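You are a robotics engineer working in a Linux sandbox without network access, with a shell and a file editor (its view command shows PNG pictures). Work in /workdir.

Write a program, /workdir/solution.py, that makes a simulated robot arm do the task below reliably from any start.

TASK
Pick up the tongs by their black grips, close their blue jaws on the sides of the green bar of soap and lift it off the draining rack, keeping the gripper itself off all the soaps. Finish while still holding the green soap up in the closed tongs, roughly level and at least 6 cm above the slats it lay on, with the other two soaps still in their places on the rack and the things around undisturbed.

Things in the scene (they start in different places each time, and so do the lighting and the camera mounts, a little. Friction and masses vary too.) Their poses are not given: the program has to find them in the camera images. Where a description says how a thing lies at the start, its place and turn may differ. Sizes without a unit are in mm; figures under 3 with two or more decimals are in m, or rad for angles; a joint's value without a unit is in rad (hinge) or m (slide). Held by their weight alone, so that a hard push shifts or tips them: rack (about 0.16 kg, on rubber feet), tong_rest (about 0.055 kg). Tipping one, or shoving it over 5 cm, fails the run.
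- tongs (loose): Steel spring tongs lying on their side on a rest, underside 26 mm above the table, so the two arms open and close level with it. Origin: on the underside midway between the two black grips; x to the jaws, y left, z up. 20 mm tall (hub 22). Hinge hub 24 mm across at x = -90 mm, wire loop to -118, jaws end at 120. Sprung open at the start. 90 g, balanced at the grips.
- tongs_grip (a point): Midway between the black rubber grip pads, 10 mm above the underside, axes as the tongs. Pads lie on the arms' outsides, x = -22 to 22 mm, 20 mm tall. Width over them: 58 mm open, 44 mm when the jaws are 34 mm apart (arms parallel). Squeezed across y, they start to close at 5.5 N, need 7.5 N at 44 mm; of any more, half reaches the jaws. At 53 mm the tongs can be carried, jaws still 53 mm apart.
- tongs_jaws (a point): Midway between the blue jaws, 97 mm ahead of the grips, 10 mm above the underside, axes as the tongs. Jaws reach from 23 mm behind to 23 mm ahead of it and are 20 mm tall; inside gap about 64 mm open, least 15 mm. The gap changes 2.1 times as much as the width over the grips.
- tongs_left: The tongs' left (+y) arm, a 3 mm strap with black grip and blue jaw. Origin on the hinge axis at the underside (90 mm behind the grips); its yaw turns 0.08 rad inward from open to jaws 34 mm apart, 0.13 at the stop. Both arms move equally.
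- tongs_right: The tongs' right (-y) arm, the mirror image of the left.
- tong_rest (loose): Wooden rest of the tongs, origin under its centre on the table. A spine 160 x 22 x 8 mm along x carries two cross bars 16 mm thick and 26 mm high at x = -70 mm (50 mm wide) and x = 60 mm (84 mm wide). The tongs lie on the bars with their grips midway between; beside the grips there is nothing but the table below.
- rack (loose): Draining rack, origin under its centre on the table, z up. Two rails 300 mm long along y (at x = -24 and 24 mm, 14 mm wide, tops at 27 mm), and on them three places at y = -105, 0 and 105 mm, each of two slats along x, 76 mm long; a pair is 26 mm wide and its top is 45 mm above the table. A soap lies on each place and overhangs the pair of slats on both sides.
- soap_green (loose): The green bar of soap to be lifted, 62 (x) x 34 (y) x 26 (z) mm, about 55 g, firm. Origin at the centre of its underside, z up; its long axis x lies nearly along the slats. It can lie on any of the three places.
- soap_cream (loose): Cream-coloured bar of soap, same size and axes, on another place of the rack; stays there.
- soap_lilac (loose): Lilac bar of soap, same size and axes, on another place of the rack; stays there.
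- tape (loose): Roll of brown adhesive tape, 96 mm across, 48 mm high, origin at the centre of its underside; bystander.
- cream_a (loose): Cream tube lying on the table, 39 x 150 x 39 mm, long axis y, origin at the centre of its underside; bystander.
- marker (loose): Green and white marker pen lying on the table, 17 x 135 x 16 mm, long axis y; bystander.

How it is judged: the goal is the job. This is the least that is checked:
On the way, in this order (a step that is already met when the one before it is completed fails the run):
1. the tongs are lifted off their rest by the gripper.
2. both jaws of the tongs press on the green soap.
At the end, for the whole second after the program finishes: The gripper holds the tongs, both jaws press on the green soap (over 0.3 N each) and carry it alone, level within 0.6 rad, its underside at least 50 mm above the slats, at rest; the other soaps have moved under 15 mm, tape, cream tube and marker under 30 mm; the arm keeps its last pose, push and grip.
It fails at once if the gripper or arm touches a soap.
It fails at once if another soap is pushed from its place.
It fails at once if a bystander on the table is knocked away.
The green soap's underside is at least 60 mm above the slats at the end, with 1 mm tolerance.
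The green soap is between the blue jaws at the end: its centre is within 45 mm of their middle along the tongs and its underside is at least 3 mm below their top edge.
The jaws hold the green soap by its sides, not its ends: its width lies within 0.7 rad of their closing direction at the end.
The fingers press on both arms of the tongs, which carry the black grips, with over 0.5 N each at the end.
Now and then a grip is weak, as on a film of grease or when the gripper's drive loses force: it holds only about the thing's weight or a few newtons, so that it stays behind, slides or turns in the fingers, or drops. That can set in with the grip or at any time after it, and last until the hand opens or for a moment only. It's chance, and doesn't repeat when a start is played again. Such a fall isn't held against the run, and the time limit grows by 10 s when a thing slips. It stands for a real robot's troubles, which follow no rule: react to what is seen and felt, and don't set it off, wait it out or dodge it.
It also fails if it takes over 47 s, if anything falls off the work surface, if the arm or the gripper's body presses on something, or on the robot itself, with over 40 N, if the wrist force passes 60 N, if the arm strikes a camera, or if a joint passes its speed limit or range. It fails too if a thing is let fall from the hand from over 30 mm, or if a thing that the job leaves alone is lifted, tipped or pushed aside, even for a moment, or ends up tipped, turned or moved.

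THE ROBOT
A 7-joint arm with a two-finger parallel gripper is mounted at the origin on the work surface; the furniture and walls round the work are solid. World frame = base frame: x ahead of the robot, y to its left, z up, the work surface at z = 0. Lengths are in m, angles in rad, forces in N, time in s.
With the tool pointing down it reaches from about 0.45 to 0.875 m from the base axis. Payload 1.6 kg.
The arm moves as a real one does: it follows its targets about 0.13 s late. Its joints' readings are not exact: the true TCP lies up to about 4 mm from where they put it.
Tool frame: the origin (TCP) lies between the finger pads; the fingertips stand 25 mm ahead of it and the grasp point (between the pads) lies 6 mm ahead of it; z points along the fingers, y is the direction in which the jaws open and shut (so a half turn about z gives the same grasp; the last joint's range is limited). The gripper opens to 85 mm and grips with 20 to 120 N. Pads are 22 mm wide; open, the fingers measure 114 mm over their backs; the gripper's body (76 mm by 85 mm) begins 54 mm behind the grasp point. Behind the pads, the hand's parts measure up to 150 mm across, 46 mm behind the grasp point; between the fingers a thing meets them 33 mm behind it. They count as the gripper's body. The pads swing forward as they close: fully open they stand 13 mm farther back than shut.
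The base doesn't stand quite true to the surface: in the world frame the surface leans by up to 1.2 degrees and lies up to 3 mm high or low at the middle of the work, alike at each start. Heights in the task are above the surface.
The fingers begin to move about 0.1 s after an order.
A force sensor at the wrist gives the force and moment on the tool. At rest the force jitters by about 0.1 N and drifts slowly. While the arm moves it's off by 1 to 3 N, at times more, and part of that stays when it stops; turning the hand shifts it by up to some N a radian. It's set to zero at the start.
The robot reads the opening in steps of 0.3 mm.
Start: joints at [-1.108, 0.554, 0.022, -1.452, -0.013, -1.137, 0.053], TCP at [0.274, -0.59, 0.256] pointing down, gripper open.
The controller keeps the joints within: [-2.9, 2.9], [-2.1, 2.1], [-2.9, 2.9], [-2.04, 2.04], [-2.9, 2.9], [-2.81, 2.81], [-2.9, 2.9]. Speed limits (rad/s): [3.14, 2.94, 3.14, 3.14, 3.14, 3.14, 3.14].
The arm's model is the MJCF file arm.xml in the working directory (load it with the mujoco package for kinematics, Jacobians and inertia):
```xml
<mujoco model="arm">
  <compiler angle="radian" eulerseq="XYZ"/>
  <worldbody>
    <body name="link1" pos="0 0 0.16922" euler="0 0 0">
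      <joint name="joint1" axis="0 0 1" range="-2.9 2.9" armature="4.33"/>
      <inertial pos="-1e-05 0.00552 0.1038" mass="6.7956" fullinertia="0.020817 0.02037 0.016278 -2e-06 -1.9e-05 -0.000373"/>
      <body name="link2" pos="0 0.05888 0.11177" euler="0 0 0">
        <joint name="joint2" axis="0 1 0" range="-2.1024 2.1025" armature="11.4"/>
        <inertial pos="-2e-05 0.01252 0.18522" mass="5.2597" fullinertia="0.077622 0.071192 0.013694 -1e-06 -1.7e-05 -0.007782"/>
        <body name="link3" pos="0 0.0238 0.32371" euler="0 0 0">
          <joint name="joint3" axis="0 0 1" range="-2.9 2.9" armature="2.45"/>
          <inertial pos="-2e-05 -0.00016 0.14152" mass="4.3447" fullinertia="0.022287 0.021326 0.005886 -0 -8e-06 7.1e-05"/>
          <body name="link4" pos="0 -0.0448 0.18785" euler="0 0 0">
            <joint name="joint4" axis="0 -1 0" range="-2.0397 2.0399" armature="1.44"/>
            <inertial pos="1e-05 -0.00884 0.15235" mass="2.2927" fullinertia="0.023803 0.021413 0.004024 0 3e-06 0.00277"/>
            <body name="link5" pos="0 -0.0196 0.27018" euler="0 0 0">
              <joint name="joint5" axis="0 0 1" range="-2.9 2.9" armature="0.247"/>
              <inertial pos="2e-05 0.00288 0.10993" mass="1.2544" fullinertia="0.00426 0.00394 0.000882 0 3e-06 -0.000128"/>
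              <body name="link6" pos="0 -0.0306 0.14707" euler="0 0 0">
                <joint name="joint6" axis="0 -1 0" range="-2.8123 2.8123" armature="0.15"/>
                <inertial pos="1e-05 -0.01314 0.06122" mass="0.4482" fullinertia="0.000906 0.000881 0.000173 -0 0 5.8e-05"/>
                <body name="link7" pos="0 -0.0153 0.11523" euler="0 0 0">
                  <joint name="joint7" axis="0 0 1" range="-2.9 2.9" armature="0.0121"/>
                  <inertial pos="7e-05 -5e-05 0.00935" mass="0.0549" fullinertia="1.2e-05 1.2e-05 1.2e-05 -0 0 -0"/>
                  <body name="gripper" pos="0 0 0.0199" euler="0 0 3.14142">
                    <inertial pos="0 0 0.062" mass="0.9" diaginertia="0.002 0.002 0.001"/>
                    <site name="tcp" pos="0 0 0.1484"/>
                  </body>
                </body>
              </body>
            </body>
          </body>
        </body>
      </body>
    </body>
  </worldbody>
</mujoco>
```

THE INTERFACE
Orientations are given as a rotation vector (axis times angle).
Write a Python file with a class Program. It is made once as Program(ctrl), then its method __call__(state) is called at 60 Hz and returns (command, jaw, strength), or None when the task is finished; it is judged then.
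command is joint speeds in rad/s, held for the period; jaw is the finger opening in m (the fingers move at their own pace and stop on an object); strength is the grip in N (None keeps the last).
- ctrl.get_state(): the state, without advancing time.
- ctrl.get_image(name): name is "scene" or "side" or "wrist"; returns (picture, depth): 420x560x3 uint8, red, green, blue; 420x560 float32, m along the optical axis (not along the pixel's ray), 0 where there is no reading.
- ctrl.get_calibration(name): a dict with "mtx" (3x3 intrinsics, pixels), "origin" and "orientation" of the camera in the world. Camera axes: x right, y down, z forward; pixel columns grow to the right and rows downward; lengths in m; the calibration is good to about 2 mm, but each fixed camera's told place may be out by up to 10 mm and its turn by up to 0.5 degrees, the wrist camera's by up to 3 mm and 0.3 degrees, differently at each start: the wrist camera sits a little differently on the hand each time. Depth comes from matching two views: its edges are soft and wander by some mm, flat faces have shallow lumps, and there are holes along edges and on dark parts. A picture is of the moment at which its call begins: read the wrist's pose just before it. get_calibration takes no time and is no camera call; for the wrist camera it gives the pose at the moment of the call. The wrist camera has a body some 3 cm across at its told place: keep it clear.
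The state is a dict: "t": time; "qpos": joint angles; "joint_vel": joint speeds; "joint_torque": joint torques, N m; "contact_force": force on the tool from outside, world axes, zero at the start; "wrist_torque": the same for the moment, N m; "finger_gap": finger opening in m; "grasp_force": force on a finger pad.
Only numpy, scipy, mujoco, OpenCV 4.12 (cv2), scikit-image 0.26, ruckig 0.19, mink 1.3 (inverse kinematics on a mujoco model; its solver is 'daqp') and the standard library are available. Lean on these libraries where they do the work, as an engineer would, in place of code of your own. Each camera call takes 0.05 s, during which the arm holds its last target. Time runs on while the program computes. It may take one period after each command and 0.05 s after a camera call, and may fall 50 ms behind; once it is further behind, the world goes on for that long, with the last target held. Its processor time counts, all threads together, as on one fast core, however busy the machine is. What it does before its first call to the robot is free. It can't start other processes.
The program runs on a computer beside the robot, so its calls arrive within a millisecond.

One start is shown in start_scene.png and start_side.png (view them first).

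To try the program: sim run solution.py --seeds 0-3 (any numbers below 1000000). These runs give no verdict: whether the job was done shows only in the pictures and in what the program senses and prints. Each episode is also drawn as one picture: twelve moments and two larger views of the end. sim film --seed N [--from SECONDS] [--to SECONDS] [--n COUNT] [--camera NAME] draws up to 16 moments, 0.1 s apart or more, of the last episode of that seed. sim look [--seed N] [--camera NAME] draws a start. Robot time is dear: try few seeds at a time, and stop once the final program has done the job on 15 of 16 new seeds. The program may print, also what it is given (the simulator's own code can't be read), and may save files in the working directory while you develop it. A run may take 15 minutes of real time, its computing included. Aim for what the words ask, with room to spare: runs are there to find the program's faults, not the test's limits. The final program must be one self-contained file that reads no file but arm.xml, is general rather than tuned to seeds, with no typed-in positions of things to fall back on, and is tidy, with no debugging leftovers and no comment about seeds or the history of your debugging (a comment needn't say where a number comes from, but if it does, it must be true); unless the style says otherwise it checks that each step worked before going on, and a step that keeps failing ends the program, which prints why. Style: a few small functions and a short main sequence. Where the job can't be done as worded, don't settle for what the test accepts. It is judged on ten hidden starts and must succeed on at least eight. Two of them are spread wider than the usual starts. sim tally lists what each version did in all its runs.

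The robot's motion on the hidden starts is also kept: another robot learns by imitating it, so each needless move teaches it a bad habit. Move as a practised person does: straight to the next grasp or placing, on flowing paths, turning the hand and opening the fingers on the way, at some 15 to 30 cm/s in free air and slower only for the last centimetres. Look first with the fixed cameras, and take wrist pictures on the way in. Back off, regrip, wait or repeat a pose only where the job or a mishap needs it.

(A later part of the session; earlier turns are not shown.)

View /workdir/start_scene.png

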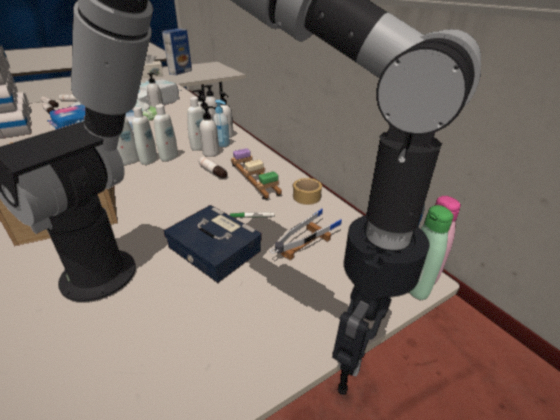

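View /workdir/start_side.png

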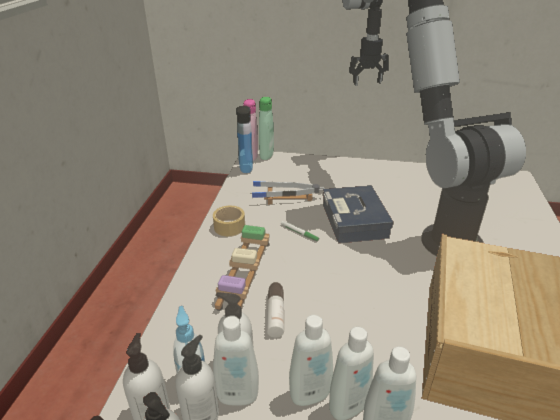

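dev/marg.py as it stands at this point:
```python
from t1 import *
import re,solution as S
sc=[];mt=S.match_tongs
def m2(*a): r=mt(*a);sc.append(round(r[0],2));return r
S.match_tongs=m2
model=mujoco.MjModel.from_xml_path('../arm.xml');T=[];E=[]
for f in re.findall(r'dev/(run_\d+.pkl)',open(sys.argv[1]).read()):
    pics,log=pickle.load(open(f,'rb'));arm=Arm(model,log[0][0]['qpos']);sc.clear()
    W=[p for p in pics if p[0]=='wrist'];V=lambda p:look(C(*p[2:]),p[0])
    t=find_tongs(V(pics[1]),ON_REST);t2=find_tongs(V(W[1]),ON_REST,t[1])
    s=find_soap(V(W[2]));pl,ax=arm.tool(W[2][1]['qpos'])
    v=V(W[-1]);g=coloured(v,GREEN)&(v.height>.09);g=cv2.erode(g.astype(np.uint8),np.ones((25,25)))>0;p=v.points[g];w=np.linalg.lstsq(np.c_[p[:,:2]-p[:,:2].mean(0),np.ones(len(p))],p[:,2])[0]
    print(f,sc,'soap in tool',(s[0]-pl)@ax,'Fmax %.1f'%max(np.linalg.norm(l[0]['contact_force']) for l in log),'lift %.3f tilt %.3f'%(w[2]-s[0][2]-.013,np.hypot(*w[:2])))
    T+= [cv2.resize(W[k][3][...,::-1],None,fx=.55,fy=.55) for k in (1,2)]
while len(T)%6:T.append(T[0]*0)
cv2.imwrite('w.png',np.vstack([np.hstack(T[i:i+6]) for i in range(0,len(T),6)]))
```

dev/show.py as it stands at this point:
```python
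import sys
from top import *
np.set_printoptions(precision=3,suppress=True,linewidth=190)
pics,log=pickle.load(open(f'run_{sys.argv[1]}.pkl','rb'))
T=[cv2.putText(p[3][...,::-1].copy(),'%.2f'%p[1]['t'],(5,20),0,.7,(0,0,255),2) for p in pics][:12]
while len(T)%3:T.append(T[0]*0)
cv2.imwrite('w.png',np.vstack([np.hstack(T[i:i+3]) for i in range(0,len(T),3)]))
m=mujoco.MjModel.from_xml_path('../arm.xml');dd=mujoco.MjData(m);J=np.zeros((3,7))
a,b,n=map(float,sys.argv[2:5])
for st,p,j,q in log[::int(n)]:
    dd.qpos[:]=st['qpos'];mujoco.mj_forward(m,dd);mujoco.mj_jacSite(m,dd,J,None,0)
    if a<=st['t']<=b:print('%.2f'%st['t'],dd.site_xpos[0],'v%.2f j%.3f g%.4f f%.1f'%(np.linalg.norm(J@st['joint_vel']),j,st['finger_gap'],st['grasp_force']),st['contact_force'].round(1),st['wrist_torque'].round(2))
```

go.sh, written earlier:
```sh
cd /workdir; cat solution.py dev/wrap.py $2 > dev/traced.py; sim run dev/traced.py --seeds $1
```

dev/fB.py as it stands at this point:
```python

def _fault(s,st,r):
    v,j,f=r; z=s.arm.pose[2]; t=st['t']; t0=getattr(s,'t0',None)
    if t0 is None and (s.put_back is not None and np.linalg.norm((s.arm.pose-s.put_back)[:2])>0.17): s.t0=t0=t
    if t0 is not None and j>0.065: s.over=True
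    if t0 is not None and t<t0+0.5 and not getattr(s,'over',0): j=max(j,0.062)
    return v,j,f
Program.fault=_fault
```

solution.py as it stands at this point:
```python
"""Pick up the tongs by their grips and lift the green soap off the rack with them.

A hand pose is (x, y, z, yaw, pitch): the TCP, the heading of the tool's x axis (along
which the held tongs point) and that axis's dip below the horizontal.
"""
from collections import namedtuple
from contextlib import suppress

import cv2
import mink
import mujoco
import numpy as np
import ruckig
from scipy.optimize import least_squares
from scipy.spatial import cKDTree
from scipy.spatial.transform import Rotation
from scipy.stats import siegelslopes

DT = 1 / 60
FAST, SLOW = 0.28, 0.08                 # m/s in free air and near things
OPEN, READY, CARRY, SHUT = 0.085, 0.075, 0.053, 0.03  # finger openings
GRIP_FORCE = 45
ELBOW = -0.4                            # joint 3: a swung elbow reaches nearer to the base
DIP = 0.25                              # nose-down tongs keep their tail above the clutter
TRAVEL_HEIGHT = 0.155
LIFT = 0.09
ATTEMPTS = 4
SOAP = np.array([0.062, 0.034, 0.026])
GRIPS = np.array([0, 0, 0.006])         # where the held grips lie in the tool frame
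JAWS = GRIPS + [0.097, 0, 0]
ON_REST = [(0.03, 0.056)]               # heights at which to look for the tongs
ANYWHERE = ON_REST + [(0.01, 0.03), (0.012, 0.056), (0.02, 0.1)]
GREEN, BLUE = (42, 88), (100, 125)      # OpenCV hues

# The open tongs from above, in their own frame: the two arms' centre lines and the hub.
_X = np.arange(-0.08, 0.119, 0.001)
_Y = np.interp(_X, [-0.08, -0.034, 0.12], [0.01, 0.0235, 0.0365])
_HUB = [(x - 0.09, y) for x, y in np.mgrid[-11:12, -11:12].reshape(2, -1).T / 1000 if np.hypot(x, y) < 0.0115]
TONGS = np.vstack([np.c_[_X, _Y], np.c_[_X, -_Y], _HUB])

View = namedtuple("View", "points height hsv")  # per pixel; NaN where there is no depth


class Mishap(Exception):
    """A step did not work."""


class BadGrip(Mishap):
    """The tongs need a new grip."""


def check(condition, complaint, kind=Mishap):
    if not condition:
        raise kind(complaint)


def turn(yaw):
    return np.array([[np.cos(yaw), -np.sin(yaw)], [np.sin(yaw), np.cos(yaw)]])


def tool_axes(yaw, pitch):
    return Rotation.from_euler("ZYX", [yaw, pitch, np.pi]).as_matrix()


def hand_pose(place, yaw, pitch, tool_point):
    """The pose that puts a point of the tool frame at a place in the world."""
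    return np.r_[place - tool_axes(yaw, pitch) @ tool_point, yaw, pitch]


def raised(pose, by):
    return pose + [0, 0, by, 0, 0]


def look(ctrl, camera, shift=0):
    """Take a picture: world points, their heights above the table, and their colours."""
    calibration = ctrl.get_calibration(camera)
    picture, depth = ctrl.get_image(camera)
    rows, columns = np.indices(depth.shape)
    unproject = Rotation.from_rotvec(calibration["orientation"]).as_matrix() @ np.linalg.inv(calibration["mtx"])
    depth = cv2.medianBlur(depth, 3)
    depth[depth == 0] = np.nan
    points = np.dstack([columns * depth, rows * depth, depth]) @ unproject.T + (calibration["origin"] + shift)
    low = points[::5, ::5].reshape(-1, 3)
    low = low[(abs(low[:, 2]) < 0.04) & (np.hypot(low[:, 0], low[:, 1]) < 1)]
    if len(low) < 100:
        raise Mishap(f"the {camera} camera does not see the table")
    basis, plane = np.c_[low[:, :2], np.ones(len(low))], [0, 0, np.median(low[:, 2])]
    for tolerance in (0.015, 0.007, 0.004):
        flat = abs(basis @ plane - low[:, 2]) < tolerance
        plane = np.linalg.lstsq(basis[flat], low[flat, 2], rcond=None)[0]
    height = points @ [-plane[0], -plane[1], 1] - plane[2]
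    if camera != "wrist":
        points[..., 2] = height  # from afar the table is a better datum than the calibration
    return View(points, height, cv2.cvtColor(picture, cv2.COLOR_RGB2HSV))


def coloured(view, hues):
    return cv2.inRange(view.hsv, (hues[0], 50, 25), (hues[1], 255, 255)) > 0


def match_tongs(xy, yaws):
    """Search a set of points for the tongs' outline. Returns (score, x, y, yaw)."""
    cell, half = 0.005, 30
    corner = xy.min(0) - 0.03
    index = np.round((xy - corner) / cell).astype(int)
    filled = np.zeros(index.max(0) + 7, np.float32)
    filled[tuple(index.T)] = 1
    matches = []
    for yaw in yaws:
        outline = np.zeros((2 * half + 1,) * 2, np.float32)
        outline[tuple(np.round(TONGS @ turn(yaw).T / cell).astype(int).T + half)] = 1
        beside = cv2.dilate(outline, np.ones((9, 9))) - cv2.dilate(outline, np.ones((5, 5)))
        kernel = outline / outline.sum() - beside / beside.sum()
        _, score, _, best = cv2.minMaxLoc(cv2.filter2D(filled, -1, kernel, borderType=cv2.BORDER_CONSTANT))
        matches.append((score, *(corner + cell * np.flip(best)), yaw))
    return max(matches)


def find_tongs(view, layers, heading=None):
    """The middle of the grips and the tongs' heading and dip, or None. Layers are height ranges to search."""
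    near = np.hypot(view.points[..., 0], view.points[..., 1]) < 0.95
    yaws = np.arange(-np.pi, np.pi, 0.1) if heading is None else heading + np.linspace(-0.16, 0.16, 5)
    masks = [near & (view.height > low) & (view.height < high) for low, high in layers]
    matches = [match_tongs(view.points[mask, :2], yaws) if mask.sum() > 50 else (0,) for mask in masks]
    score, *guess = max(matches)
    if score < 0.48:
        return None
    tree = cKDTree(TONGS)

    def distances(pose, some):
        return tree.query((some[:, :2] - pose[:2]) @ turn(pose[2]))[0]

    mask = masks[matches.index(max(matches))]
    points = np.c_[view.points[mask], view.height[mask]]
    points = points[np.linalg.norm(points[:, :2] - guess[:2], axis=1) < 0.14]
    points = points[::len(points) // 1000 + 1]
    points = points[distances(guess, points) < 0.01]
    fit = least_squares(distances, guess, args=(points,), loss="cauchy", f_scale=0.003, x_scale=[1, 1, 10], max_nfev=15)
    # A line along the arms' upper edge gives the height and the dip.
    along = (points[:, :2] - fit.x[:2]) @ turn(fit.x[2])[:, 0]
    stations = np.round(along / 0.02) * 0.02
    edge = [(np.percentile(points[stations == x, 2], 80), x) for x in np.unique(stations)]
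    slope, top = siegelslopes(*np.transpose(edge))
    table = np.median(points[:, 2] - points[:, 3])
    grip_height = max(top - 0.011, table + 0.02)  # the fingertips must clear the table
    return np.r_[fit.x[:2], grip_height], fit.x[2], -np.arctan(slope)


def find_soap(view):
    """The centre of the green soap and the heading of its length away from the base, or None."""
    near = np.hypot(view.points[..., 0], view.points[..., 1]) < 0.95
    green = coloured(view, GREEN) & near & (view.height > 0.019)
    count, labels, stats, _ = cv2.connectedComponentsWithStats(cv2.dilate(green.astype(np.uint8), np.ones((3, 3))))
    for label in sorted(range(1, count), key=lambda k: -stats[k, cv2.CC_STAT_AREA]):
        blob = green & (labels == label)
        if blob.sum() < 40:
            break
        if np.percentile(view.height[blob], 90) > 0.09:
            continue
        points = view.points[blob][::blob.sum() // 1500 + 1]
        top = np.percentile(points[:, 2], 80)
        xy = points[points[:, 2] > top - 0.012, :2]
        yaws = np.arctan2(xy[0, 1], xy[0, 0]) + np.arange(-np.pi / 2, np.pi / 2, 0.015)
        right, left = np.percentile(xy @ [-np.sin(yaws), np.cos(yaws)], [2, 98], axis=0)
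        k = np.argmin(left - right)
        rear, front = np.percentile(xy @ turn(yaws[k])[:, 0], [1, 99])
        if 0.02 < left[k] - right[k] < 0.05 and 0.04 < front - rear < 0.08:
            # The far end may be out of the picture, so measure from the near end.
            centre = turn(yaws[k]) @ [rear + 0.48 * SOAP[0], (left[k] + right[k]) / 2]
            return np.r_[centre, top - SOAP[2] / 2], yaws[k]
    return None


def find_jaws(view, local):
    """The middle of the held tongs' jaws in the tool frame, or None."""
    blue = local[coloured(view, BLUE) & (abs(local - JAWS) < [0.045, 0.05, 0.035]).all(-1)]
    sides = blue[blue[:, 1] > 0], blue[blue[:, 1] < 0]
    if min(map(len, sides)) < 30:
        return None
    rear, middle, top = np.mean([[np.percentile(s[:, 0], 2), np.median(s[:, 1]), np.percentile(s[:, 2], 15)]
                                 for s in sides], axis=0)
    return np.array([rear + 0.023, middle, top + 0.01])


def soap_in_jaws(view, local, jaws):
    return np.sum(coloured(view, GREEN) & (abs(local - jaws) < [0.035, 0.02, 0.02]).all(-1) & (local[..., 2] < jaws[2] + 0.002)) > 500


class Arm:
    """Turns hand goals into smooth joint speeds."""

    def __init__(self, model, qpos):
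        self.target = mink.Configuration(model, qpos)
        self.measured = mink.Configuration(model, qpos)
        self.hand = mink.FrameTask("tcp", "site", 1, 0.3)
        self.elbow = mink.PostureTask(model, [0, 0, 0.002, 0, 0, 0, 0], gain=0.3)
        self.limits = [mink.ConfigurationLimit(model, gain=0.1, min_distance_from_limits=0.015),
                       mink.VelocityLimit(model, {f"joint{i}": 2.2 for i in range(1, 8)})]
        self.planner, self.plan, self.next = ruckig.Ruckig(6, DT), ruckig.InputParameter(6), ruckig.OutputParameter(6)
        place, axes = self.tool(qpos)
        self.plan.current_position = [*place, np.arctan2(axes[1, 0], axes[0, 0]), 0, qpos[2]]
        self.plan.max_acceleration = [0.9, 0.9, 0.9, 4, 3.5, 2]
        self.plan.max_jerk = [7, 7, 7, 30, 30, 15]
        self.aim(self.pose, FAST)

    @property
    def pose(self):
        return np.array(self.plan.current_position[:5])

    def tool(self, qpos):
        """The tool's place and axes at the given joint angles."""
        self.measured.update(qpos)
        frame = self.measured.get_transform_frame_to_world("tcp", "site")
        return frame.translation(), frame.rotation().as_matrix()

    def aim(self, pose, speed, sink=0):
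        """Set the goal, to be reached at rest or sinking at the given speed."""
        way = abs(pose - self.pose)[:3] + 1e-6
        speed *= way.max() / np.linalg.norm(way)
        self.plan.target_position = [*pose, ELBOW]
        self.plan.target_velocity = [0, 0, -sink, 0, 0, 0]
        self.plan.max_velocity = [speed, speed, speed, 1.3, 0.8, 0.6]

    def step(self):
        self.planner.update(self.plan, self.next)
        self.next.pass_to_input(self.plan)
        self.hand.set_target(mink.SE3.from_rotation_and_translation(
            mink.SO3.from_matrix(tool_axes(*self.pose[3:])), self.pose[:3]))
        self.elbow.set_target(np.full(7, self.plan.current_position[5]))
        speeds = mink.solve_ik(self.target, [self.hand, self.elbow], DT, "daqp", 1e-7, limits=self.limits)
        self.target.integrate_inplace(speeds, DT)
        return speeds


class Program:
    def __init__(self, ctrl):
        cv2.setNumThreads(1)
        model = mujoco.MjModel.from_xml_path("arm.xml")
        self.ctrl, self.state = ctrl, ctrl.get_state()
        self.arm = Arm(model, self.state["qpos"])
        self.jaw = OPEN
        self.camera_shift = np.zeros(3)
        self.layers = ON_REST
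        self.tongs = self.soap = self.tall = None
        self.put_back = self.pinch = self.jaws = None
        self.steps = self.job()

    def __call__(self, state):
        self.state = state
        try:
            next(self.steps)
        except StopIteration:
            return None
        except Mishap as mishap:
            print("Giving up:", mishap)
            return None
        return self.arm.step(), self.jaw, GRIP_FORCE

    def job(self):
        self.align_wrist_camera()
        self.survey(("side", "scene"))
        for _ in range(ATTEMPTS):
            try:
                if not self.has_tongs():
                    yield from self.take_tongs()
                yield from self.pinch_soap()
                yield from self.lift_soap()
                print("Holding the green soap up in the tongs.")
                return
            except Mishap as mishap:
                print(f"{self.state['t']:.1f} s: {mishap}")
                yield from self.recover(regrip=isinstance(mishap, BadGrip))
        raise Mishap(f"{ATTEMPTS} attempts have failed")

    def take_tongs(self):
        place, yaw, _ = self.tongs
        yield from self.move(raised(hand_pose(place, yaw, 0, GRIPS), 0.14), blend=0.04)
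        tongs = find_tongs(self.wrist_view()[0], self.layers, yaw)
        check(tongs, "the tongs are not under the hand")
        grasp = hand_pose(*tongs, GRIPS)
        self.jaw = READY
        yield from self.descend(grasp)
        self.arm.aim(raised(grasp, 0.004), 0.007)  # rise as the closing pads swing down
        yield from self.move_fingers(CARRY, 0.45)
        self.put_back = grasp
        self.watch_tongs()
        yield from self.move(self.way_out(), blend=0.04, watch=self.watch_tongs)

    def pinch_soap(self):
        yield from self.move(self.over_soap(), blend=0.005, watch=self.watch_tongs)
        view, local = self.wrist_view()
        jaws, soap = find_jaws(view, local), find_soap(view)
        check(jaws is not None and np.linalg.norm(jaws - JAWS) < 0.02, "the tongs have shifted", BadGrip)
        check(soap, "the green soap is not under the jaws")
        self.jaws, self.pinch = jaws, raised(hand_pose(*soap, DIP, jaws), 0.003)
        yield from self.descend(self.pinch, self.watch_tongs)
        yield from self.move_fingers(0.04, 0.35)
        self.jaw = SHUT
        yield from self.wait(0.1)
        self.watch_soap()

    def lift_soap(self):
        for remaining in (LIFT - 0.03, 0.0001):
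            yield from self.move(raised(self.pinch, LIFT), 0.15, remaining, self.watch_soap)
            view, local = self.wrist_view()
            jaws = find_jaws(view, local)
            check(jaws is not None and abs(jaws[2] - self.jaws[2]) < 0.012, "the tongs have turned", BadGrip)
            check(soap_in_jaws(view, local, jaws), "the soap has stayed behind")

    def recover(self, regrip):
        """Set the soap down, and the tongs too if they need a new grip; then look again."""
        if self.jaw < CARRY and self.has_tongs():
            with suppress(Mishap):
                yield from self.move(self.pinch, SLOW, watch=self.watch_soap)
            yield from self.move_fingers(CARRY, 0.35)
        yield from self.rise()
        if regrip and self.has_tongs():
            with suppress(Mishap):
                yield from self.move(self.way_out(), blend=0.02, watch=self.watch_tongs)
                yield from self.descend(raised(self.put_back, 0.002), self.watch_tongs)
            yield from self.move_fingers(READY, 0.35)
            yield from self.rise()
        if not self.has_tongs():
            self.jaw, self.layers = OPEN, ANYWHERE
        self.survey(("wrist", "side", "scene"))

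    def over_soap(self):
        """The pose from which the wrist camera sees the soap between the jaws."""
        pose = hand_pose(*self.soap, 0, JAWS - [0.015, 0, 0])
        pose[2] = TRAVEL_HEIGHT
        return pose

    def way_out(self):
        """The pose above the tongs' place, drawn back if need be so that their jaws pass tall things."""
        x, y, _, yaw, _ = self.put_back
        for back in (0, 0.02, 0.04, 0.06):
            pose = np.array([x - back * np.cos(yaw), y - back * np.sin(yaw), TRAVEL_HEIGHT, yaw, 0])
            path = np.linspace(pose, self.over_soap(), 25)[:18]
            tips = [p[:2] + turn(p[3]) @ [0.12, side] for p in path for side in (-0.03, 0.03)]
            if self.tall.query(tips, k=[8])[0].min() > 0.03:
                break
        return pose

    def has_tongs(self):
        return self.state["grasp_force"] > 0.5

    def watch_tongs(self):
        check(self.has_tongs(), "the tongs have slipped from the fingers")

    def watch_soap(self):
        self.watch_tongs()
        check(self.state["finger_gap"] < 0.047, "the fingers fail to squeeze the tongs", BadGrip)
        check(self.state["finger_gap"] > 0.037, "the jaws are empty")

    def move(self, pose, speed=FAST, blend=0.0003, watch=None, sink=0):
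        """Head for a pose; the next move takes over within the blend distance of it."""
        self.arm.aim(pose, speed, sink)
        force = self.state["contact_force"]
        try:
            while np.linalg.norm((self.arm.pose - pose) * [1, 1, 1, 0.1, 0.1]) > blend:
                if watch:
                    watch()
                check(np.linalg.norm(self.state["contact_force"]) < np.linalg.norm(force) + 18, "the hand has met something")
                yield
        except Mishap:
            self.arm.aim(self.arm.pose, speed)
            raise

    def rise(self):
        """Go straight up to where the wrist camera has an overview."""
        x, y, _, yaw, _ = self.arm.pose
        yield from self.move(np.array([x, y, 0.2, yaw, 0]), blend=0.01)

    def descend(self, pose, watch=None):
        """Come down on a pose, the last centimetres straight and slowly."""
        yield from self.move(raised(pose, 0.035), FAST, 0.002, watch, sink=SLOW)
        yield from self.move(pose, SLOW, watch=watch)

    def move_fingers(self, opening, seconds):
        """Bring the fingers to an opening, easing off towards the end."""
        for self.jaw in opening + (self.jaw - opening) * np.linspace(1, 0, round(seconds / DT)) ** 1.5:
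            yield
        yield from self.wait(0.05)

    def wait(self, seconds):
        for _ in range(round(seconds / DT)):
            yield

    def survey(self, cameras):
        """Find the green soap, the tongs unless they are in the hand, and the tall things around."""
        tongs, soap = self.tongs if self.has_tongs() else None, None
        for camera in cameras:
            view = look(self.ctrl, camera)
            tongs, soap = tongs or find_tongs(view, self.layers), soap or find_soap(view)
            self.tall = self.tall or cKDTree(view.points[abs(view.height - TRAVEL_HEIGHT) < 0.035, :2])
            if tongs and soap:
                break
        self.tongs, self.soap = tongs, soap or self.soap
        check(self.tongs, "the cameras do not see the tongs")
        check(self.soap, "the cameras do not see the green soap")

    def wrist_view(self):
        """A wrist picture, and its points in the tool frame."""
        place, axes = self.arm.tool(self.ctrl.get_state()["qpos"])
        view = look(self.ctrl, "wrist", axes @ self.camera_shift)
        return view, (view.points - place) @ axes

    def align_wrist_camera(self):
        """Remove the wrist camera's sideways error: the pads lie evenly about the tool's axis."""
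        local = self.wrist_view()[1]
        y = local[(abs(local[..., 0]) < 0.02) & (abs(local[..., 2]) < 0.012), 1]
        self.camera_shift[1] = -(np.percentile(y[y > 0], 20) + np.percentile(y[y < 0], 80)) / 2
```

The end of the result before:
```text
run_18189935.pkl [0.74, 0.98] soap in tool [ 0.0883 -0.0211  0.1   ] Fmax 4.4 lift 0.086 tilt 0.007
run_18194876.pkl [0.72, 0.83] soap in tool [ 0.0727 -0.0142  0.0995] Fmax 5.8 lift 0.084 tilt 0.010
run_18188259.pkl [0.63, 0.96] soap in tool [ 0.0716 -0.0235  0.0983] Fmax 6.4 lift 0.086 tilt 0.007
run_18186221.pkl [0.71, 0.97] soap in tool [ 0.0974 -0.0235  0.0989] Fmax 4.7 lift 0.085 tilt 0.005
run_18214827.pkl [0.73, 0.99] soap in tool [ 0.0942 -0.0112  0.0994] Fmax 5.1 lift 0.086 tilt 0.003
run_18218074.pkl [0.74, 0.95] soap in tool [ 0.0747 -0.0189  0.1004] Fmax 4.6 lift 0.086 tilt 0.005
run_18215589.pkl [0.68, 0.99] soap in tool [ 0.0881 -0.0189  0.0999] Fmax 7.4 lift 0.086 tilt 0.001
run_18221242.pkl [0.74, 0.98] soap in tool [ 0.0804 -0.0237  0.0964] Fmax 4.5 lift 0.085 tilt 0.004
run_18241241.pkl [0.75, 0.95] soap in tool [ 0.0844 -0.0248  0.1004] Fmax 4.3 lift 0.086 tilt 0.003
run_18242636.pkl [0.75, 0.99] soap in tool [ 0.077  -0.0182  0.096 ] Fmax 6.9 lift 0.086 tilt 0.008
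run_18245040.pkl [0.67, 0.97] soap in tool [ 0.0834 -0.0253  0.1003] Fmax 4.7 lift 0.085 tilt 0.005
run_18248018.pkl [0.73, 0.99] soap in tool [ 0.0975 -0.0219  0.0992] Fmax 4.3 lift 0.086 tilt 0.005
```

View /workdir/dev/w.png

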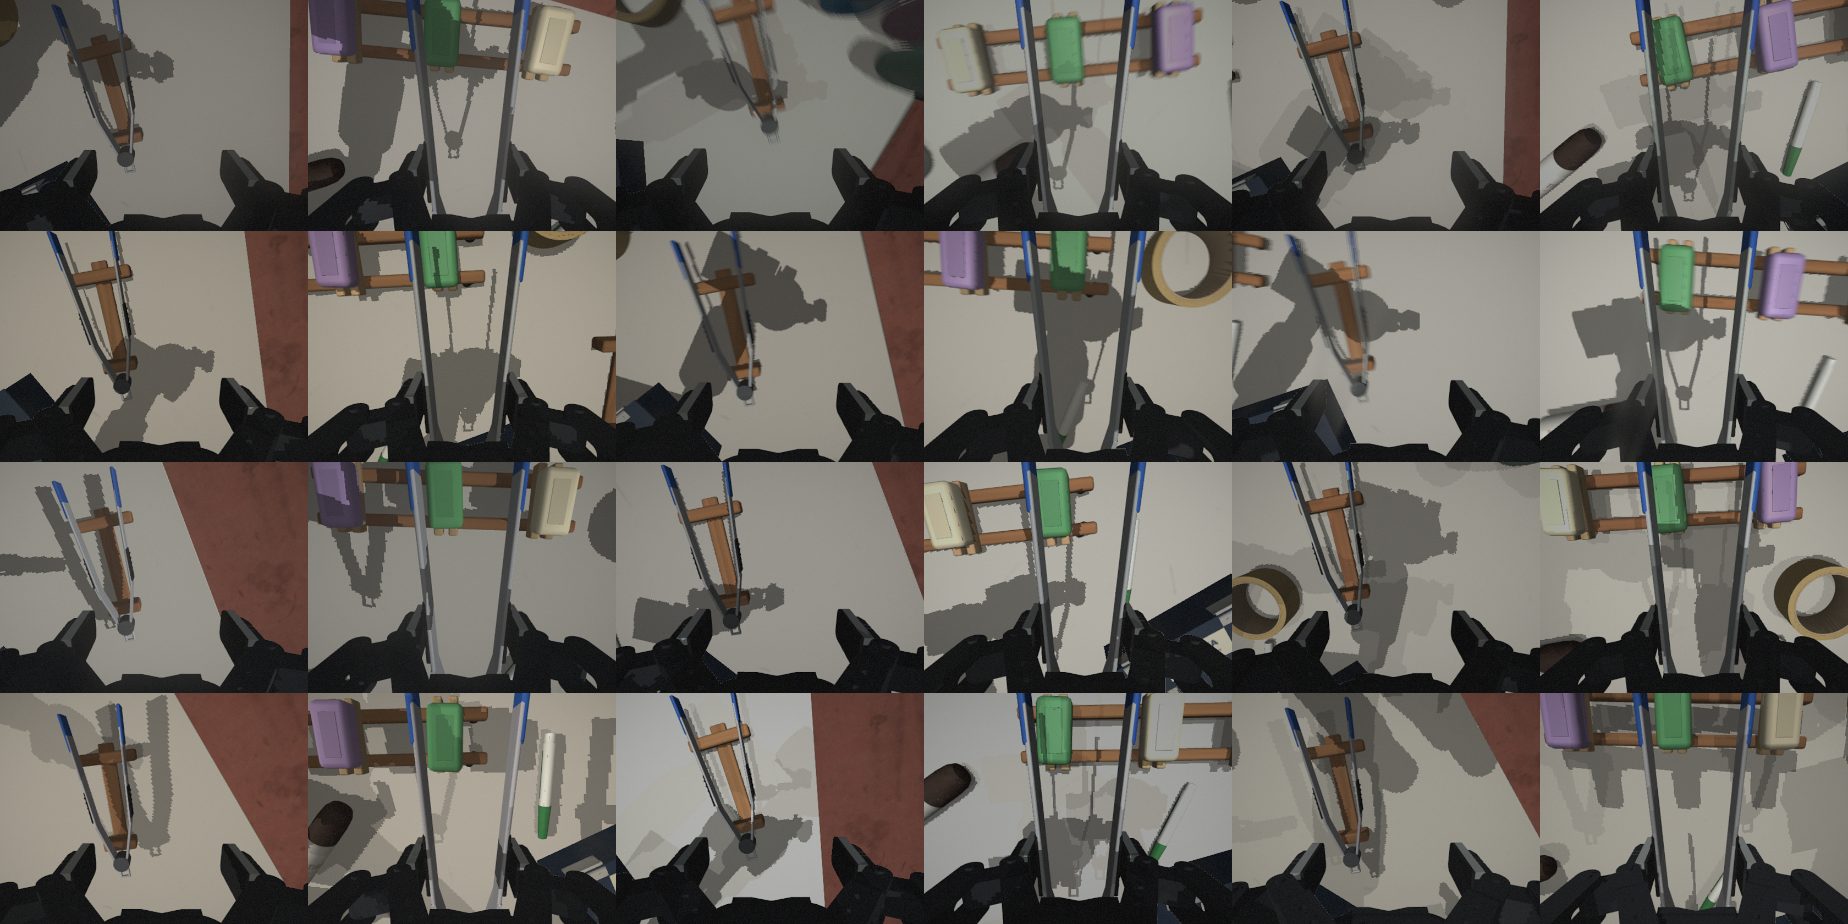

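```bash
cd /workdir; cp solution.py dev/v2.py; python - <<'E'
s=open('solution.py').read()
def rep(a,b):
    global s
    assert s.count(a)==1,a
    s=s.replace(a,b)
def between(a,b,new):
    global s
    i=s.index(a);j=s.index(b,i);s=s[:i]+new+s[j:]
between('DT = 1 / 60','# The open tongs','''DT = 1 / 60
FAST, LIFTING, SLOW, CAREFUL = 0.28, 0.15, 0.08, 0.03  # hand speeds
OPEN, READY, CARRY, SHUT = 0.085, 0.075, 0.053, 0.03   # finger openings
GRIP_FORCE = 45
ELBOW = -0.4                     # joint 3: a swung elbow reaches nearer to the base
DIP = 0.25                       # nose-down tongs keep their tail above the clutter
TRAVEL_HEIGHT = 0.16
LIFT = 0.09
ATTEMPTS = 4
SOAP = np.array([0.062, 0.034, 0.026])
GRIPS = np.array([0, 0, 0.006])  # the held tongs' grips and jaws in the tool frame
JAWS = GRIPS + [0.097, 0, 0]
ON_REST = [(0.03, 0.056)]        # layers of height in which to look for the tongs
ANYWHERE = ON_REST + [(0.01, 0.03), (0.012, 0.056), (0.02, 0.1)]
GREEN, BLUE = (42, 88), (100, 125)  # OpenCV hues

''')
rep('''    matches = [match_tongs''','''    matches = [match_tongs''')
rep('''    """The middle of the grips and the tongs' heading and dip, or None. Layers are height ranges to search."""
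    near = np.hypot(view.points[..., 0], view.points[..., 1]) < 0.95
''','''    """The middle of the grips and the tongs' heading and dip, or None."""
''')
rep("[near & (view.height > low)","[(view.height > low)")
rep('''    near = np.hypot(view.points[..., 0], view.points[..., 1]) < 0.95
    green = coloured(view, GREEN) & near &''','''    green = coloured(view, GREEN) &''')
rep('''    low = points[::5, ::5].reshape(-1, 3)
    low = low[(abs(low[:, 2]) < 0.04) & (np.hypot(low[:, 0], low[:, 1]) < 1)]
    if len(low) < 100:
        raise Mishap(f"the {camera} camera does not see the table")
''','''    points[points[..., 0] ** 2 + points[..., 1] ** 2 > 0.95 ** 2] = np.nan
    low = points[::5, ::5].reshape(-1, 3)
    low = low[abs(low[:, 2]) < 0.04]
    check(len(low) > 100, f"the {camera} camera does not see the table")
''')
rep("NaN where there is no depth","NaN without depth or out of reach")
between('def soap_in_jaws','class Arm','''def held_soap_top(view, local):
    """The tool z of the soap's top between the jaws, or None."""
    green = local[coloured(view, GREEN) & (abs(local - JAWS) < [0.03, 0.012, 0.035]).all(-1)]
    return np.median(green[:, 2]) if len(green) > 500 else None


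''')
rep("[0.045, 0.05, 0.035]","[0.045, 0.05, 0.045]")
rep('''    def step(self):
''','''    def recoil(self, qpos):
        """Stop at once by putting the target, which runs ahead of the hand, just behind it."""
        here = np.r_[self.tool(qpos)[0] - 0.03 * np.array(self.plan.current_velocity[:3]), self.pose[3:]]
        self.plan.current_position = [*here, self.plan.current_position[5]]
        self.plan.current_velocity = self.plan.current_acceleration = [0] * 6
        self.aim(here, SLOW)

    def step(self):
''')
s=s[:s.index('        self.layers = ON_REST')]+'''        self.layers = ON_REST
        self.tongs = self.soap = self.tall = None  # as last seen
        self.at_rest = self.at_soap = None         # hand poses that took the tongs and the soap
        self.jaws = None                           # as seen in the tool frame before pinching
        self.steps = self.job()

    def __call__(self, state):
        self.state = state
        try:
            next(self.steps)
        except StopIteration:
            return None
        except Mishap as mishap:
            print("Giving up:", mishap)
            return None
        return self.arm.step(), self.opening, GRIP_FORCE

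    # The job. Steps are generators that yield once per control period.

    def job(self):
        self.align_wrist_camera()
        self.survey(("side", "scene"))
        goal_height = self.soap[0][2] + LIFT
        for attempt in range(1, ATTEMPTS + 1):
            try:
                if not self.has_tongs():
                    yield from self.take_tongs()
                yield from self.pinch_soap()
                yield from self.lift_soap(max(LIFT, goal_height - self.soap[0][2]))
                print("Holding the green soap up in the tongs.")
                return
            except Mishap as mishap:
                print(f"Attempt {attempt}: {mishap}")
                check(attempt < ATTEMPTS, "every attempt has failed")
                yield from self.recover(regrip=isinstance(mishap, BadGrip))

    def take_tongs(self):
        place, yaw, _ = self.tongs
        yield from self.move(raised(hand_pose(place, yaw, 0, GRIPS), 0.13), blend=0.006, sink=0.12)
        tongs = find_tongs(self.wrist_view()[0], self.layers, yaw)
        check(tongs, "the tongs are not under the hand")
        grasp = hand_pose(*tongs, GRIPS)
        if self.at_rest is None:
            self.at_rest = grasp
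        fallen = np.linalg.norm((grasp - self.at_rest)[:3]) > 0.01
        self.opening = READY
        with suppress(Mishap):  # should the fingers meet something, grip from there
            yield from self.descend(grasp, CAREFUL if fallen else SLOW)
        self.arm.aim(raised(self.arm.pose, 0.004), 0.007)  # rise as the closing pads swing down
        yield from self.move_fingers(CARRY, 0.45)
        yield from self.move(self.way_out(grasp), blend=0.04, watch=self.watch_tongs)

    def pinch_soap(self):
        yield from self.move(self.over_soap(), blend=0.002, watch=self.watch_tongs, sink=0.06)
        view, local = self.wrist_view()
        jaws, soap = find_jaws(view, local), find_soap(view)
        check(jaws is not None and np.linalg.norm(jaws - JAWS) < 0.03, "the tongs have shifted", BadGrip)
        check(soap, "the green soap is not under the jaws")
        self.jaws, self.soap = jaws, soap
        self.at_soap = raised(hand_pose(*soap, DIP, jaws), 0.004)  # keeps the jaws' tips off the slats
        yield from self.descend(self.at_soap, SLOW, self.watch_tongs)
        yield from self.move_fingers(0.04, 0.35)
        yield from self.move_fingers(SHUT, 0.07)

    def lift_soap(self, height):
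        top = raised(self.at_soap, height)
        yield from self.move(top, LIFTING, height - 0.035, self.watch_soap)
        hold = self.inspect_hold()
        yield from self.move(top, LIFTING, watch=self.watch_soap)
        for _ in range(4):
            yield from self.wait(0.2)
            before, hold = hold, self.inspect_hold()
            if abs(hold - before).max() < 0.0015:
                return
        raise BadGrip("the hold keeps creeping")

    def recover(self, regrip):
        """Set the soap down, and the tongs too if they need a new grip; then look again."""
        if self.opening < CARRY and self.has_tongs():
            with suppress(Mishap):
                yield from self.move(self.at_soap, SLOW, watch=self.watch_soap)
            yield from self.move_fingers(CARRY, 0.35)
        yield from self.rise()
        if regrip and self.has_tongs():
            with suppress(Mishap):
                yield from self.move(self.way_out(self.at_rest), blend=0.02, watch=self.watch_tongs)
                yield from self.descend(raised(self.at_rest, 0.003), CAREFUL, self.watch_tongs)
            if self.arm.pose[2] < self.at_rest[2] + 0.025:
                yield from self.move_fingers(OPEN, 0.4)
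            yield from self.rise()
        if not self.has_tongs():
            self.opening, self.layers = OPEN, ANYWHERE
        self.survey(("wrist", "side", "scene"))

    # Checks

    def has_tongs(self):
        return self.opening <= CARRY and self.state["grasp_force"] > 0.5

    def watch_tongs(self):
        check(self.has_tongs(), "the tongs are not in the fingers")

    def watch_soap(self):
        self.watch_tongs()
        check(self.state["finger_gap"] < 0.047, "the fingers fail to squeeze the tongs", BadGrip)
        check(self.state["finger_gap"] > 0.036, "the jaws are empty")

    def inspect_hold(self):
        """See that the tongs carry the soap. Returns the tool z of the jaws and of the soap's top."""
        self.watch_soap()
        view, local = self.wrist_view()
        jaws, soap_top = find_jaws(view, local), held_soap_top(view, local)
        check(jaws is not None and abs(jaws[2] - self.jaws[2]) < 0.012, "the tongs have turned", BadGrip)
        check(soap_top is not None and soap_top < jaws[2] + 0.002, "the soap has stayed behind")
        return np.array([jaws[2], soap_top])

    # Motion

    def move(self, pose, speed=FAST, blend=0.0003, watch=None, sink=0):
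        """Head for a pose; the next move takes over within the blend distance of it."""
        self.arm.aim(pose, speed, sink)
        force_limit = np.linalg.norm(self.state["contact_force"]) + 14
        try:
            while np.linalg.norm((self.arm.pose - pose) * [1, 1, 1, 0.1, 0.1]) > blend:
                if watch:
                    watch()
                if np.linalg.norm(self.state["contact_force"]) > force_limit:
                    self.arm.recoil(self.state["qpos"])
                    raise Mishap("the hand has met something")
                yield
        except Mishap:
            self.arm.aim(self.arm.pose, speed)
            raise

    def descend(self, pose, speed, watch=None):
        """Come down on a pose, the last centimetres straight and at the given speed."""
        yield from self.move(raised(pose, 0.035), FAST, 0.002, watch, sink=speed)
        yield from self.move(pose, speed, watch=watch)

    def rise(self):
        """Go straight up to where the wrist camera has an overview."""
        x, y, _, yaw, _ = self.arm.pose
        yield from self.move(np.array([x, y, 0.2, yaw, 0]), blend=0.01)

    def over_soap(self):
        """The pose from which the wrist camera sees the soap between the jaws."""
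        pose = hand_pose(*self.soap, 0.4 * DIP, JAWS - [0.022, 0, 0])
        pose[2] = TRAVEL_HEIGHT
        return pose

    def way_out(self, grasp):
        """The pose above a grasp of the tongs, drawn back if need be so that their jaws pass tall things."""
        x, y, _, yaw, _ = grasp
        for back in (0, 0.02, 0.04, 0.06):
            pose = np.array([x - back * np.cos(yaw), y - back * np.sin(yaw), TRAVEL_HEIGHT, yaw, 0])
            path = np.linspace(pose, self.over_soap(), 25)[:18]
            tips = [p[:2] + turn(p[3]) @ [0.12, side] for p in path for side in (-0.03, 0.03)]
            if self.tall.query(tips, k=[8])[0].min() > 0.03:  # the eighth nearest point, to ignore strays
                break
        return pose

    def move_fingers(self, opening, seconds):
        """Bring the fingers to an opening, easing off towards the end."""
        travel = self.opening - opening
        for left in np.linspace(1, 0, round(seconds / DT)):
            self.opening = opening + travel * left ** 1.5
            yield
        yield from self.wait(0.05)

    def wait(self, seconds):
        for _ in range(round(seconds / DT)):
            yield

    # Cameras

    def survey(self, cameras):
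        """Find the green soap, the tongs unless they are in the hand, and the tall things around."""
        views = [look(self.ctrl, camera) for camera in cameras]
        if self.tall is None:
            self.tall = cKDTree(views[0].points[abs(views[0].height - TRAVEL_HEIGHT) < 0.035, :2])
        if not self.has_tongs():
            self.tongs = next(filter(None, (find_tongs(view, self.layers) for view in views)), None)
        check(self.tongs, "the cameras do not see the tongs")
        sightings = np.array([np.r_[soap] for soap in map(find_soap, views) if soap])
        if len(sightings):
            mean = sightings[(abs(sightings - sightings[0]) < [0.04, 0.04, 0.02, 0.6]).all(1)].mean(0)
            self.soap = mean[:3], mean[3]
        check(self.soap, "the cameras do not see the green soap")

'''+s[s.index('    def wrist_view'):]
rep("self.jaw = OPEN","self.opening = OPEN")
open('solution.py','w').write(s)
E
sed -i 's/s\.jaw,/s.opening,/; s/soap_in/held_/' dev/wrap.py; sed -i 's/s.put_back is not None/s.at_rest is not None and j<0.0531/; s/put_back/at_rest/; s/s\.pinch/s.at_soap/' dev/f?.py; sh dev/go.sh 18-19 | tee dev/b2.txt; cd dev; python marg.py b2.txt; python show.py $(grep -o 'run_[0-9]*' b2.txt | head -1 | cut -c5-) 0 10 7
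```

```text
seed 18: ran (9.62 s, 0.2 s of it while the program computed)
  peaks (forces smoothed over 0.04 s; joint_speed as a share of its limit): {'wrist_N': 2.35, 'joint_speed': 0.23}
  printed:
    0.0 find_tongs [ 0.4297 -0.2728  0.0289 -0.1495  0.0001]
    0.0 find_soap [ 0.6331 -0.016   0.0566 -0.1281]
    0.0 find_soap [ 0.6431 -0.0262  0.0567 -0.1645]
    2.0 find_tongs [ 0.4293 -0.2816  0.0377 -0.1377  0.0123]
    5.53 find_jaws [ 0.0942 -0.0002  0.0082]
    5.53 find_soap [ 0.6352 -0.0261  0.0595 -0.1634]
    7.55 find_jaws [ 0.0939 -0.0002  0.0106]
    7.55 held_soap_top [0.0029]
    8.27 find_jaws [ 0.094  -0.0003  0.0106]
    8.27 held_soap_top [0.0029]
    Holding the green soap up in the tongs.
    end gap 0.0421 force 45.6 shift -0.0004 q3,q4 min [-0.4011 -1.8747] dev/run_18846118.pkl
seed 19: ran (10.35 s, 0.17 s of it while the program computed)
  peaks (forces smoothed over 0.04 s; joint_speed as a share of its limit): {'wrist_N': 2.38, 'joint_speed': 0.22}
  printed:
    0.0 find_tongs [ 0.4917 -0.1728  0.0306  0.1721  0.04  ]
    0.0 find_soap [ 0.617   0.1791  0.0581 -0.1661]
    0.0 find_soap [0.5918 0.1862 0.0573 0.2103]
    2.38 find_tongs [ 0.4771 -0.1742  0.035   0.1627  0.0098]
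    6.17 find_jaws [0.094  0.0001 0.008 ]
    6.17 find_soap [ 0.6068  0.1789  0.0577 -0.2202]
    8.28 find_jaws [0.0938 0.0001 0.0105]
    8.28 held_soap_top [0.003]
    9.0 find_jaws [ 0.0939 -0.      0.0105]
    9.0 held_soap_top [0.003]
    Holding the green soap up in the tongs.
    end gap 0.0421 force 45.7 shift 0.0016 q3,q4 min [-0.4012 -1.8801] dev/run_18848160.pkl
seed 18 drawn, picture: /workdir/pics/film_53_18.png
seed 19 drawn, picture: /workdir/pics/film_53_19.png
2 run
run_18846118.pkl [0.73, 1.0] soap in tool [ 0.0837 -0.0025  0.1022] Fmax 5.6 lift 0.091 tilt 0.007
run_18848160.pkl [0.74, 1.0] soap in tool [ 0.0881 -0.0034  0.1025] Fmax 4.5 lift 0.090 tilt 0.003
0.00 [ 0.274 -0.589  0.255] v0.00 j0.085 g0.0853 f0.0 [0. 0. 0.] [0.   0.01 0.  ]
0.47 [ 0.274 -0.589  0.255] v0.01 j0.085 g0.0850 f0.0 [-0.2  0.2  0.4] [-0.01  0.01  0.  ]
0.58 [ 0.276 -0.588  0.253] v0.07 j0.085 g0.0850 f0.0 [-2.5 -0.9  0.1] [-0.04  0.04 -0.01]
0.70 [ 0.284 -0.576  0.248] v0.19 j0.085 g0.0850 f0.0 [-0.2 -2.7 -0.2] [-0.06  0.02 -0.  ]
0.82 [ 0.297 -0.554  0.241] v0.26 j0.085 g0.0850 f0.0 [ 0.3 -0.5 -2.2] [-0.04  0.01  0.  ]
0.93 [ 0.31  -0.526  0.236] v0.27 j0.085 g0.0850 f0.0 [ 0.6 -1.6  0.7] [0. 0. 0.]
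1.05 [ 0.323 -0.497  0.23 ] v0.27 j0.085 g0.0850 f0.0 [-0.7 -2.2  0.8] [-0.   -0.    0.01]
1.17 [ 0.335 -0.469  0.224] v0.27 j0.085 g0.0850 f0.0 [-0.7 -0.2  0.3] [0. 0. 0.]
1.28 [ 0.348 -0.441  0.218] v0.27 j0.085 g0.0850 f0.0 [ 0.  -1.2  3.2] [-0.    0.    0.02]
1.40 [ 0.361 -0.412  0.212] v0.27 j0.085 g0.0850 f0.0 [-0.7 -1.6 -0.1] [-0.    0.    0.01]
1.52 [ 0.373 -0.384  0.206] v0.27 j0.085 g0.0850 f0.0 [ 0.3 -2.5 -0.2] [-0.01  0.    0.01]
1.63 [ 0.386 -0.355  0.2  ] v0.27 j0.085 g0.0850 f0.0 [-1.1 -0.3  0.9] [-0.01 -0.    0.01]
1.75 [ 0.399 -0.327  0.195] v0.27 j0.085 g0.0850 f0.0 [-2.1 -2.2  2.6] [-0.01  0.    0.02]
1.87 [ 0.411 -0.3    0.189] v0.24 j0.085 g0.0850 f0.0 [ 0.5 -2.1  1.3] [ 0.03 -0.    0.02]
1.98 [ 0.423 -0.281  0.183] v0.16 j0.085 g0.0850 f0.0 [ 1.2 -2.3  0.5] [ 0.06 -0.03  0.05]
2.15 [ 0.43  -0.272  0.171] v0.07 j0.075 g0.0850 f0.0 [-0.8 -2.4 -0.1] [0.03 0.   0.05]
2.27 [ 0.432 -0.274  0.158] v0.17 j0.075 g0.0752 f0.0 [-1.2 -1.6  2.2] [-0.   -0.    0.05]
2.38 [ 0.432 -0.276  0.134] v0.24 j0.075 g0.0749 f0.0 [ 1.9 -3.5  1.4] [0.01 0.   0.04]
2.50 [ 0.431 -0.278  0.107] v0.21 j0.075 g0.0749 f0.0 [-0.4 -2.2  0.2] [-0.   -0.01  0.03]
2.62 [ 0.43  -0.281  0.087] v0.12 j0.075 g0.0749 f0.0 [-0.2 -2.1  0.3] [-0.    0.01  0.04]
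2.73 [ 0.43  -0.281  0.077] v0.07 j0.075 g0.0749 f0.0 [ 0.9 -2.1 -1.1] [-0.01 -0.03  0.03]
2.85 [ 0.43  -0.278  0.069] v0.08 j0.075 g0.0749 f0.0 [ 0.7 -1.8  0.4] [-0.01  0.    0.04]
2.97 [ 0.43  -0.275  0.06 ] v0.08 j0.075 g0.0749 f0.0 [ 0.4 -2.4  0.5] [0.04 0.   0.03]
3.08 [ 0.43  -0.276  0.05 ] v0.09 j0.075 g0.0749 f0.0 [ 0.7 -1.6  0.1] [0.02 0.   0.03]
3.20 [ 0.429 -0.28   0.044] v0.03 j0.067 g0.0749 f0.0 [ 0.1 -2.9 -0.1] [-0.02 -0.01  0.04]
3.32 [ 0.43  -0.281  0.044] v0.01 j0.060 g0.0672 f0.0 [ 0.1 -2.4  0.1] [-0.   -0.01  0.03]
3.43 [ 0.43  -0.281  0.045] v0.01 j0.055 g0.0602 f0.0 [ 0.2 -2.   0.1] [ 0.   -0.    0.04]
3.55 [ 0.43  -0.282  0.046] v0.01 j0.053 g0.0553 f5.3 [ 0.2 -2.2 -0.8] [-0.    0.    0.03]
3.67 [ 0.43  -0.282  0.047] v0.01 j0.053 g0.0531 f5.6 [-0.2 -2.4 -0.8] [0.   0.   0.04]
3.78 [ 0.43  -0.282  0.049] v0.03 j0.053 g0.0531 f5.6 [ 0.  -2.7 -1.5] [-0.   -0.    0.05]
3.90 [ 0.429 -0.282  0.057] v0.12 j0.053 g0.0531 f5.6 [-0.4 -2.  -1.7] [-0.   -0.01  0.03]
4.02 [ 0.429 -0.282  0.078] v0.23 j0.053 g0.0531 f5.6 [-0.9 -1.8 -1. ] [-0.01  0.    0.04]
4.13 [ 0.429 -0.283  0.108] v0.27 j0.053 g0.0531 f5.6 [ 0.4 -0.3 -1.1] [-0.01 -0.01  0.04]
4.25 [ 0.43  -0.283  0.137] v0.22 j0.053 g0.0531 f5.6 [ 0.4 -3.4 -1.6] [-0.03  0.03  0.04]
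4.37 [ 0.437 -0.277  0.156] v0.17 j0.053 g0.0531 f5.6 [-1.5 -3.2 -0.8] [-0.08  0.04  0.04]
4.48 [ 0.448 -0.259  0.162] v0.23 j0.053 g0.0531 f5.6 [ 0.2 -3.3  0.5] [-0.07 -0.01  0.04]
4.60 [ 0.46  -0.233  0.163] v0.27 j0.053 g0.0531 f5.6 [ 0.2 -1.2  0.7] [-0.02 -0.02  0.03]
4.72 [ 0.473 -0.204  0.164] v0.27 j0.053 g0.0531 f5.6 [ 0.2 -3.6 -1.4] [-0.02 -0.03  0.05]
4.83 [ 0.486 -0.174  0.165] v0.27 j0.053 g0.0531 f5.6 [ 1.1 -2.7 -0.8] [-0.01 -0.03  0.04]
4.95 [ 0.499 -0.146  0.166] v0.27 j0.053 g0.0531 f5.6 [ 0.5 -2.9 -0.9] [-0.02 -0.03  0.05]
5.07 [ 0.511 -0.117  0.167] v0.27 j0.053 g0.0531 f5.6 [-1.4 -1.6 -1.6] [-0.01 -0.04  0.05]
5.18 [ 0.524 -0.088  0.167] v0.27 j0.053 g0.0531 f5.6 [-0.7 -2.2 -0.4] [-0.   -0.04  0.05]
5.30 [ 0.537 -0.059  0.168] v0.27 j0.053 g0.0531 f5.6 [ 0.3 -0.8 -1.3] [ 0.01 -0.05  0.05]
5.42 [ 0.55  -0.034  0.169] v0.21 j0.053 g0.0531 f5.6 [-1.4  0.  -0.9] [ 0.06 -0.06  0.04]
5.53 [ 0.561 -0.018  0.169] v0.11 j0.053 g0.0531 f5.6 [ 0.4 -0.6 -0.1] [ 0.07 -0.1   0.03]
5.70 [ 0.565 -0.012  0.162] v0.04 j0.053 g0.0531 f5.6 [-0.  -3.1 -1. ] [-0.01 -0.03  0.04]
5.82 [ 0.563 -0.012  0.157] v0.05 j0.053 g0.0531 f5.6 [-0.6 -2.5 -0.9] [-0.02 -0.07  0.05]
5.93 [ 0.558 -0.01   0.152] v0.07 j0.053 g0.0531 f5.6 [-0.8 -1.9 -0.1] [ 0.01 -0.06  0.05]
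6.05 [ 0.554 -0.011  0.145] v0.07 j0.053 g0.0531 f5.6 [ 0.3 -0.5 -0.9] [-0.   -0.15  0.04]
6.17 [ 0.549 -0.011  0.137] v0.07 j0.053 g0.0531 f5.6 [-0.9 -1.4 -1.3] [-0.03 -0.18  0.05]
6.28 [ 0.548 -0.012  0.13 ] v0.06 j0.053 g0.0531 f5.6 [-0.9 -1.8 -0.3] [-0.   -0.16  0.05]
6.40 [ 0.548 -0.011  0.122] v0.08 j0.053 g0.0531 f5.6 [-1.  -2.4  0. ] [-0.01 -0.18  0.04]
6.52 [ 0.548 -0.011  0.112] v0.08 j0.053 g0.0531 f5.6 [-0.7 -2.3 -0.2] [-0.01 -0.19  0.05]
6.63 [ 0.548 -0.012  0.102] v0.08 j0.053 g0.0531 f5.6 [ 0.2 -2.9 -0.1] [-0.02 -0.19  0.05]
6.75 [ 0.547 -0.012  0.096] v0.03 j0.048 g0.0531 f5.6 [-0.2 -1.8 -0.9] [-0.01 -0.19  0.05]
6.87 [ 0.548 -0.012  0.095] v0.00 j0.043 g0.0482 f7.1 [-0.4 -2.  -0.6] [-0.01 -0.2   0.05]
6.98 [ 0.548 -0.012  0.095] v0.00 j0.040 g0.0433 f14.7 [-0.4 -1.8 -0.3] [ 0.01 -0.19  0.05]
7.10 [ 0.548 -0.012  0.095] v0.00 j0.030 g0.0421 f45.4 [-0.6 -1.7  0.7] [ 0.03 -0.15  0.05]
7.22 [ 0.548 -0.012  0.095] v0.00 j0.030 g0.0421 f45.5 [-0.5 -1.9  0.4] [-0.03 -0.2   0.06]
7.33 [ 0.548 -0.011  0.095] v0.01 j0.030 g0.0421 f45.6 [-0.6 -2.3 -1.1] [-0.02 -0.17  0.06]
7.45 [ 0.547 -0.011  0.1  ] v0.08 j0.030 g0.0421 f45.7 [-0.1 -1.2 -1.4] [-0.02 -0.16  0.04]
7.62 [ 0.547 -0.012  0.122] v0.15 j0.030 g0.0421 f45.7 [ 1.  -1.1  0.6] [-0.   -0.12  0.03]
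7.73 [ 0.548 -0.012  0.135] v0.11 j0.030 g0.0421 f45.7 [ 0.9 -0.9 -2.1] [-0.01 -0.17  0.05]
7.85 [ 0.547 -0.011  0.151] v0.15 j0.030 g0.0421 f45.6 [ 0.9 -2.1 -1.4] [-0.   -0.17  0.03]
7.97 [ 0.548 -0.011  0.167] v0.13 j0.030 g0.0421 f45.7 [-0.3 -3.6 -1.7] [-0.01 -0.19  0.06]
8.08 [ 0.549 -0.012  0.181] v0.09 j0.030 g0.0421 f45.7 [ 0.5 -2.2 -0.9] [-0.04 -0.2   0.06]
8.20 [ 0.548 -0.012  0.187] v0.01 j0.030 g0.0421 f45.7 [-0.5 -1.8 -0.2] [-0.01 -0.15  0.04]
```

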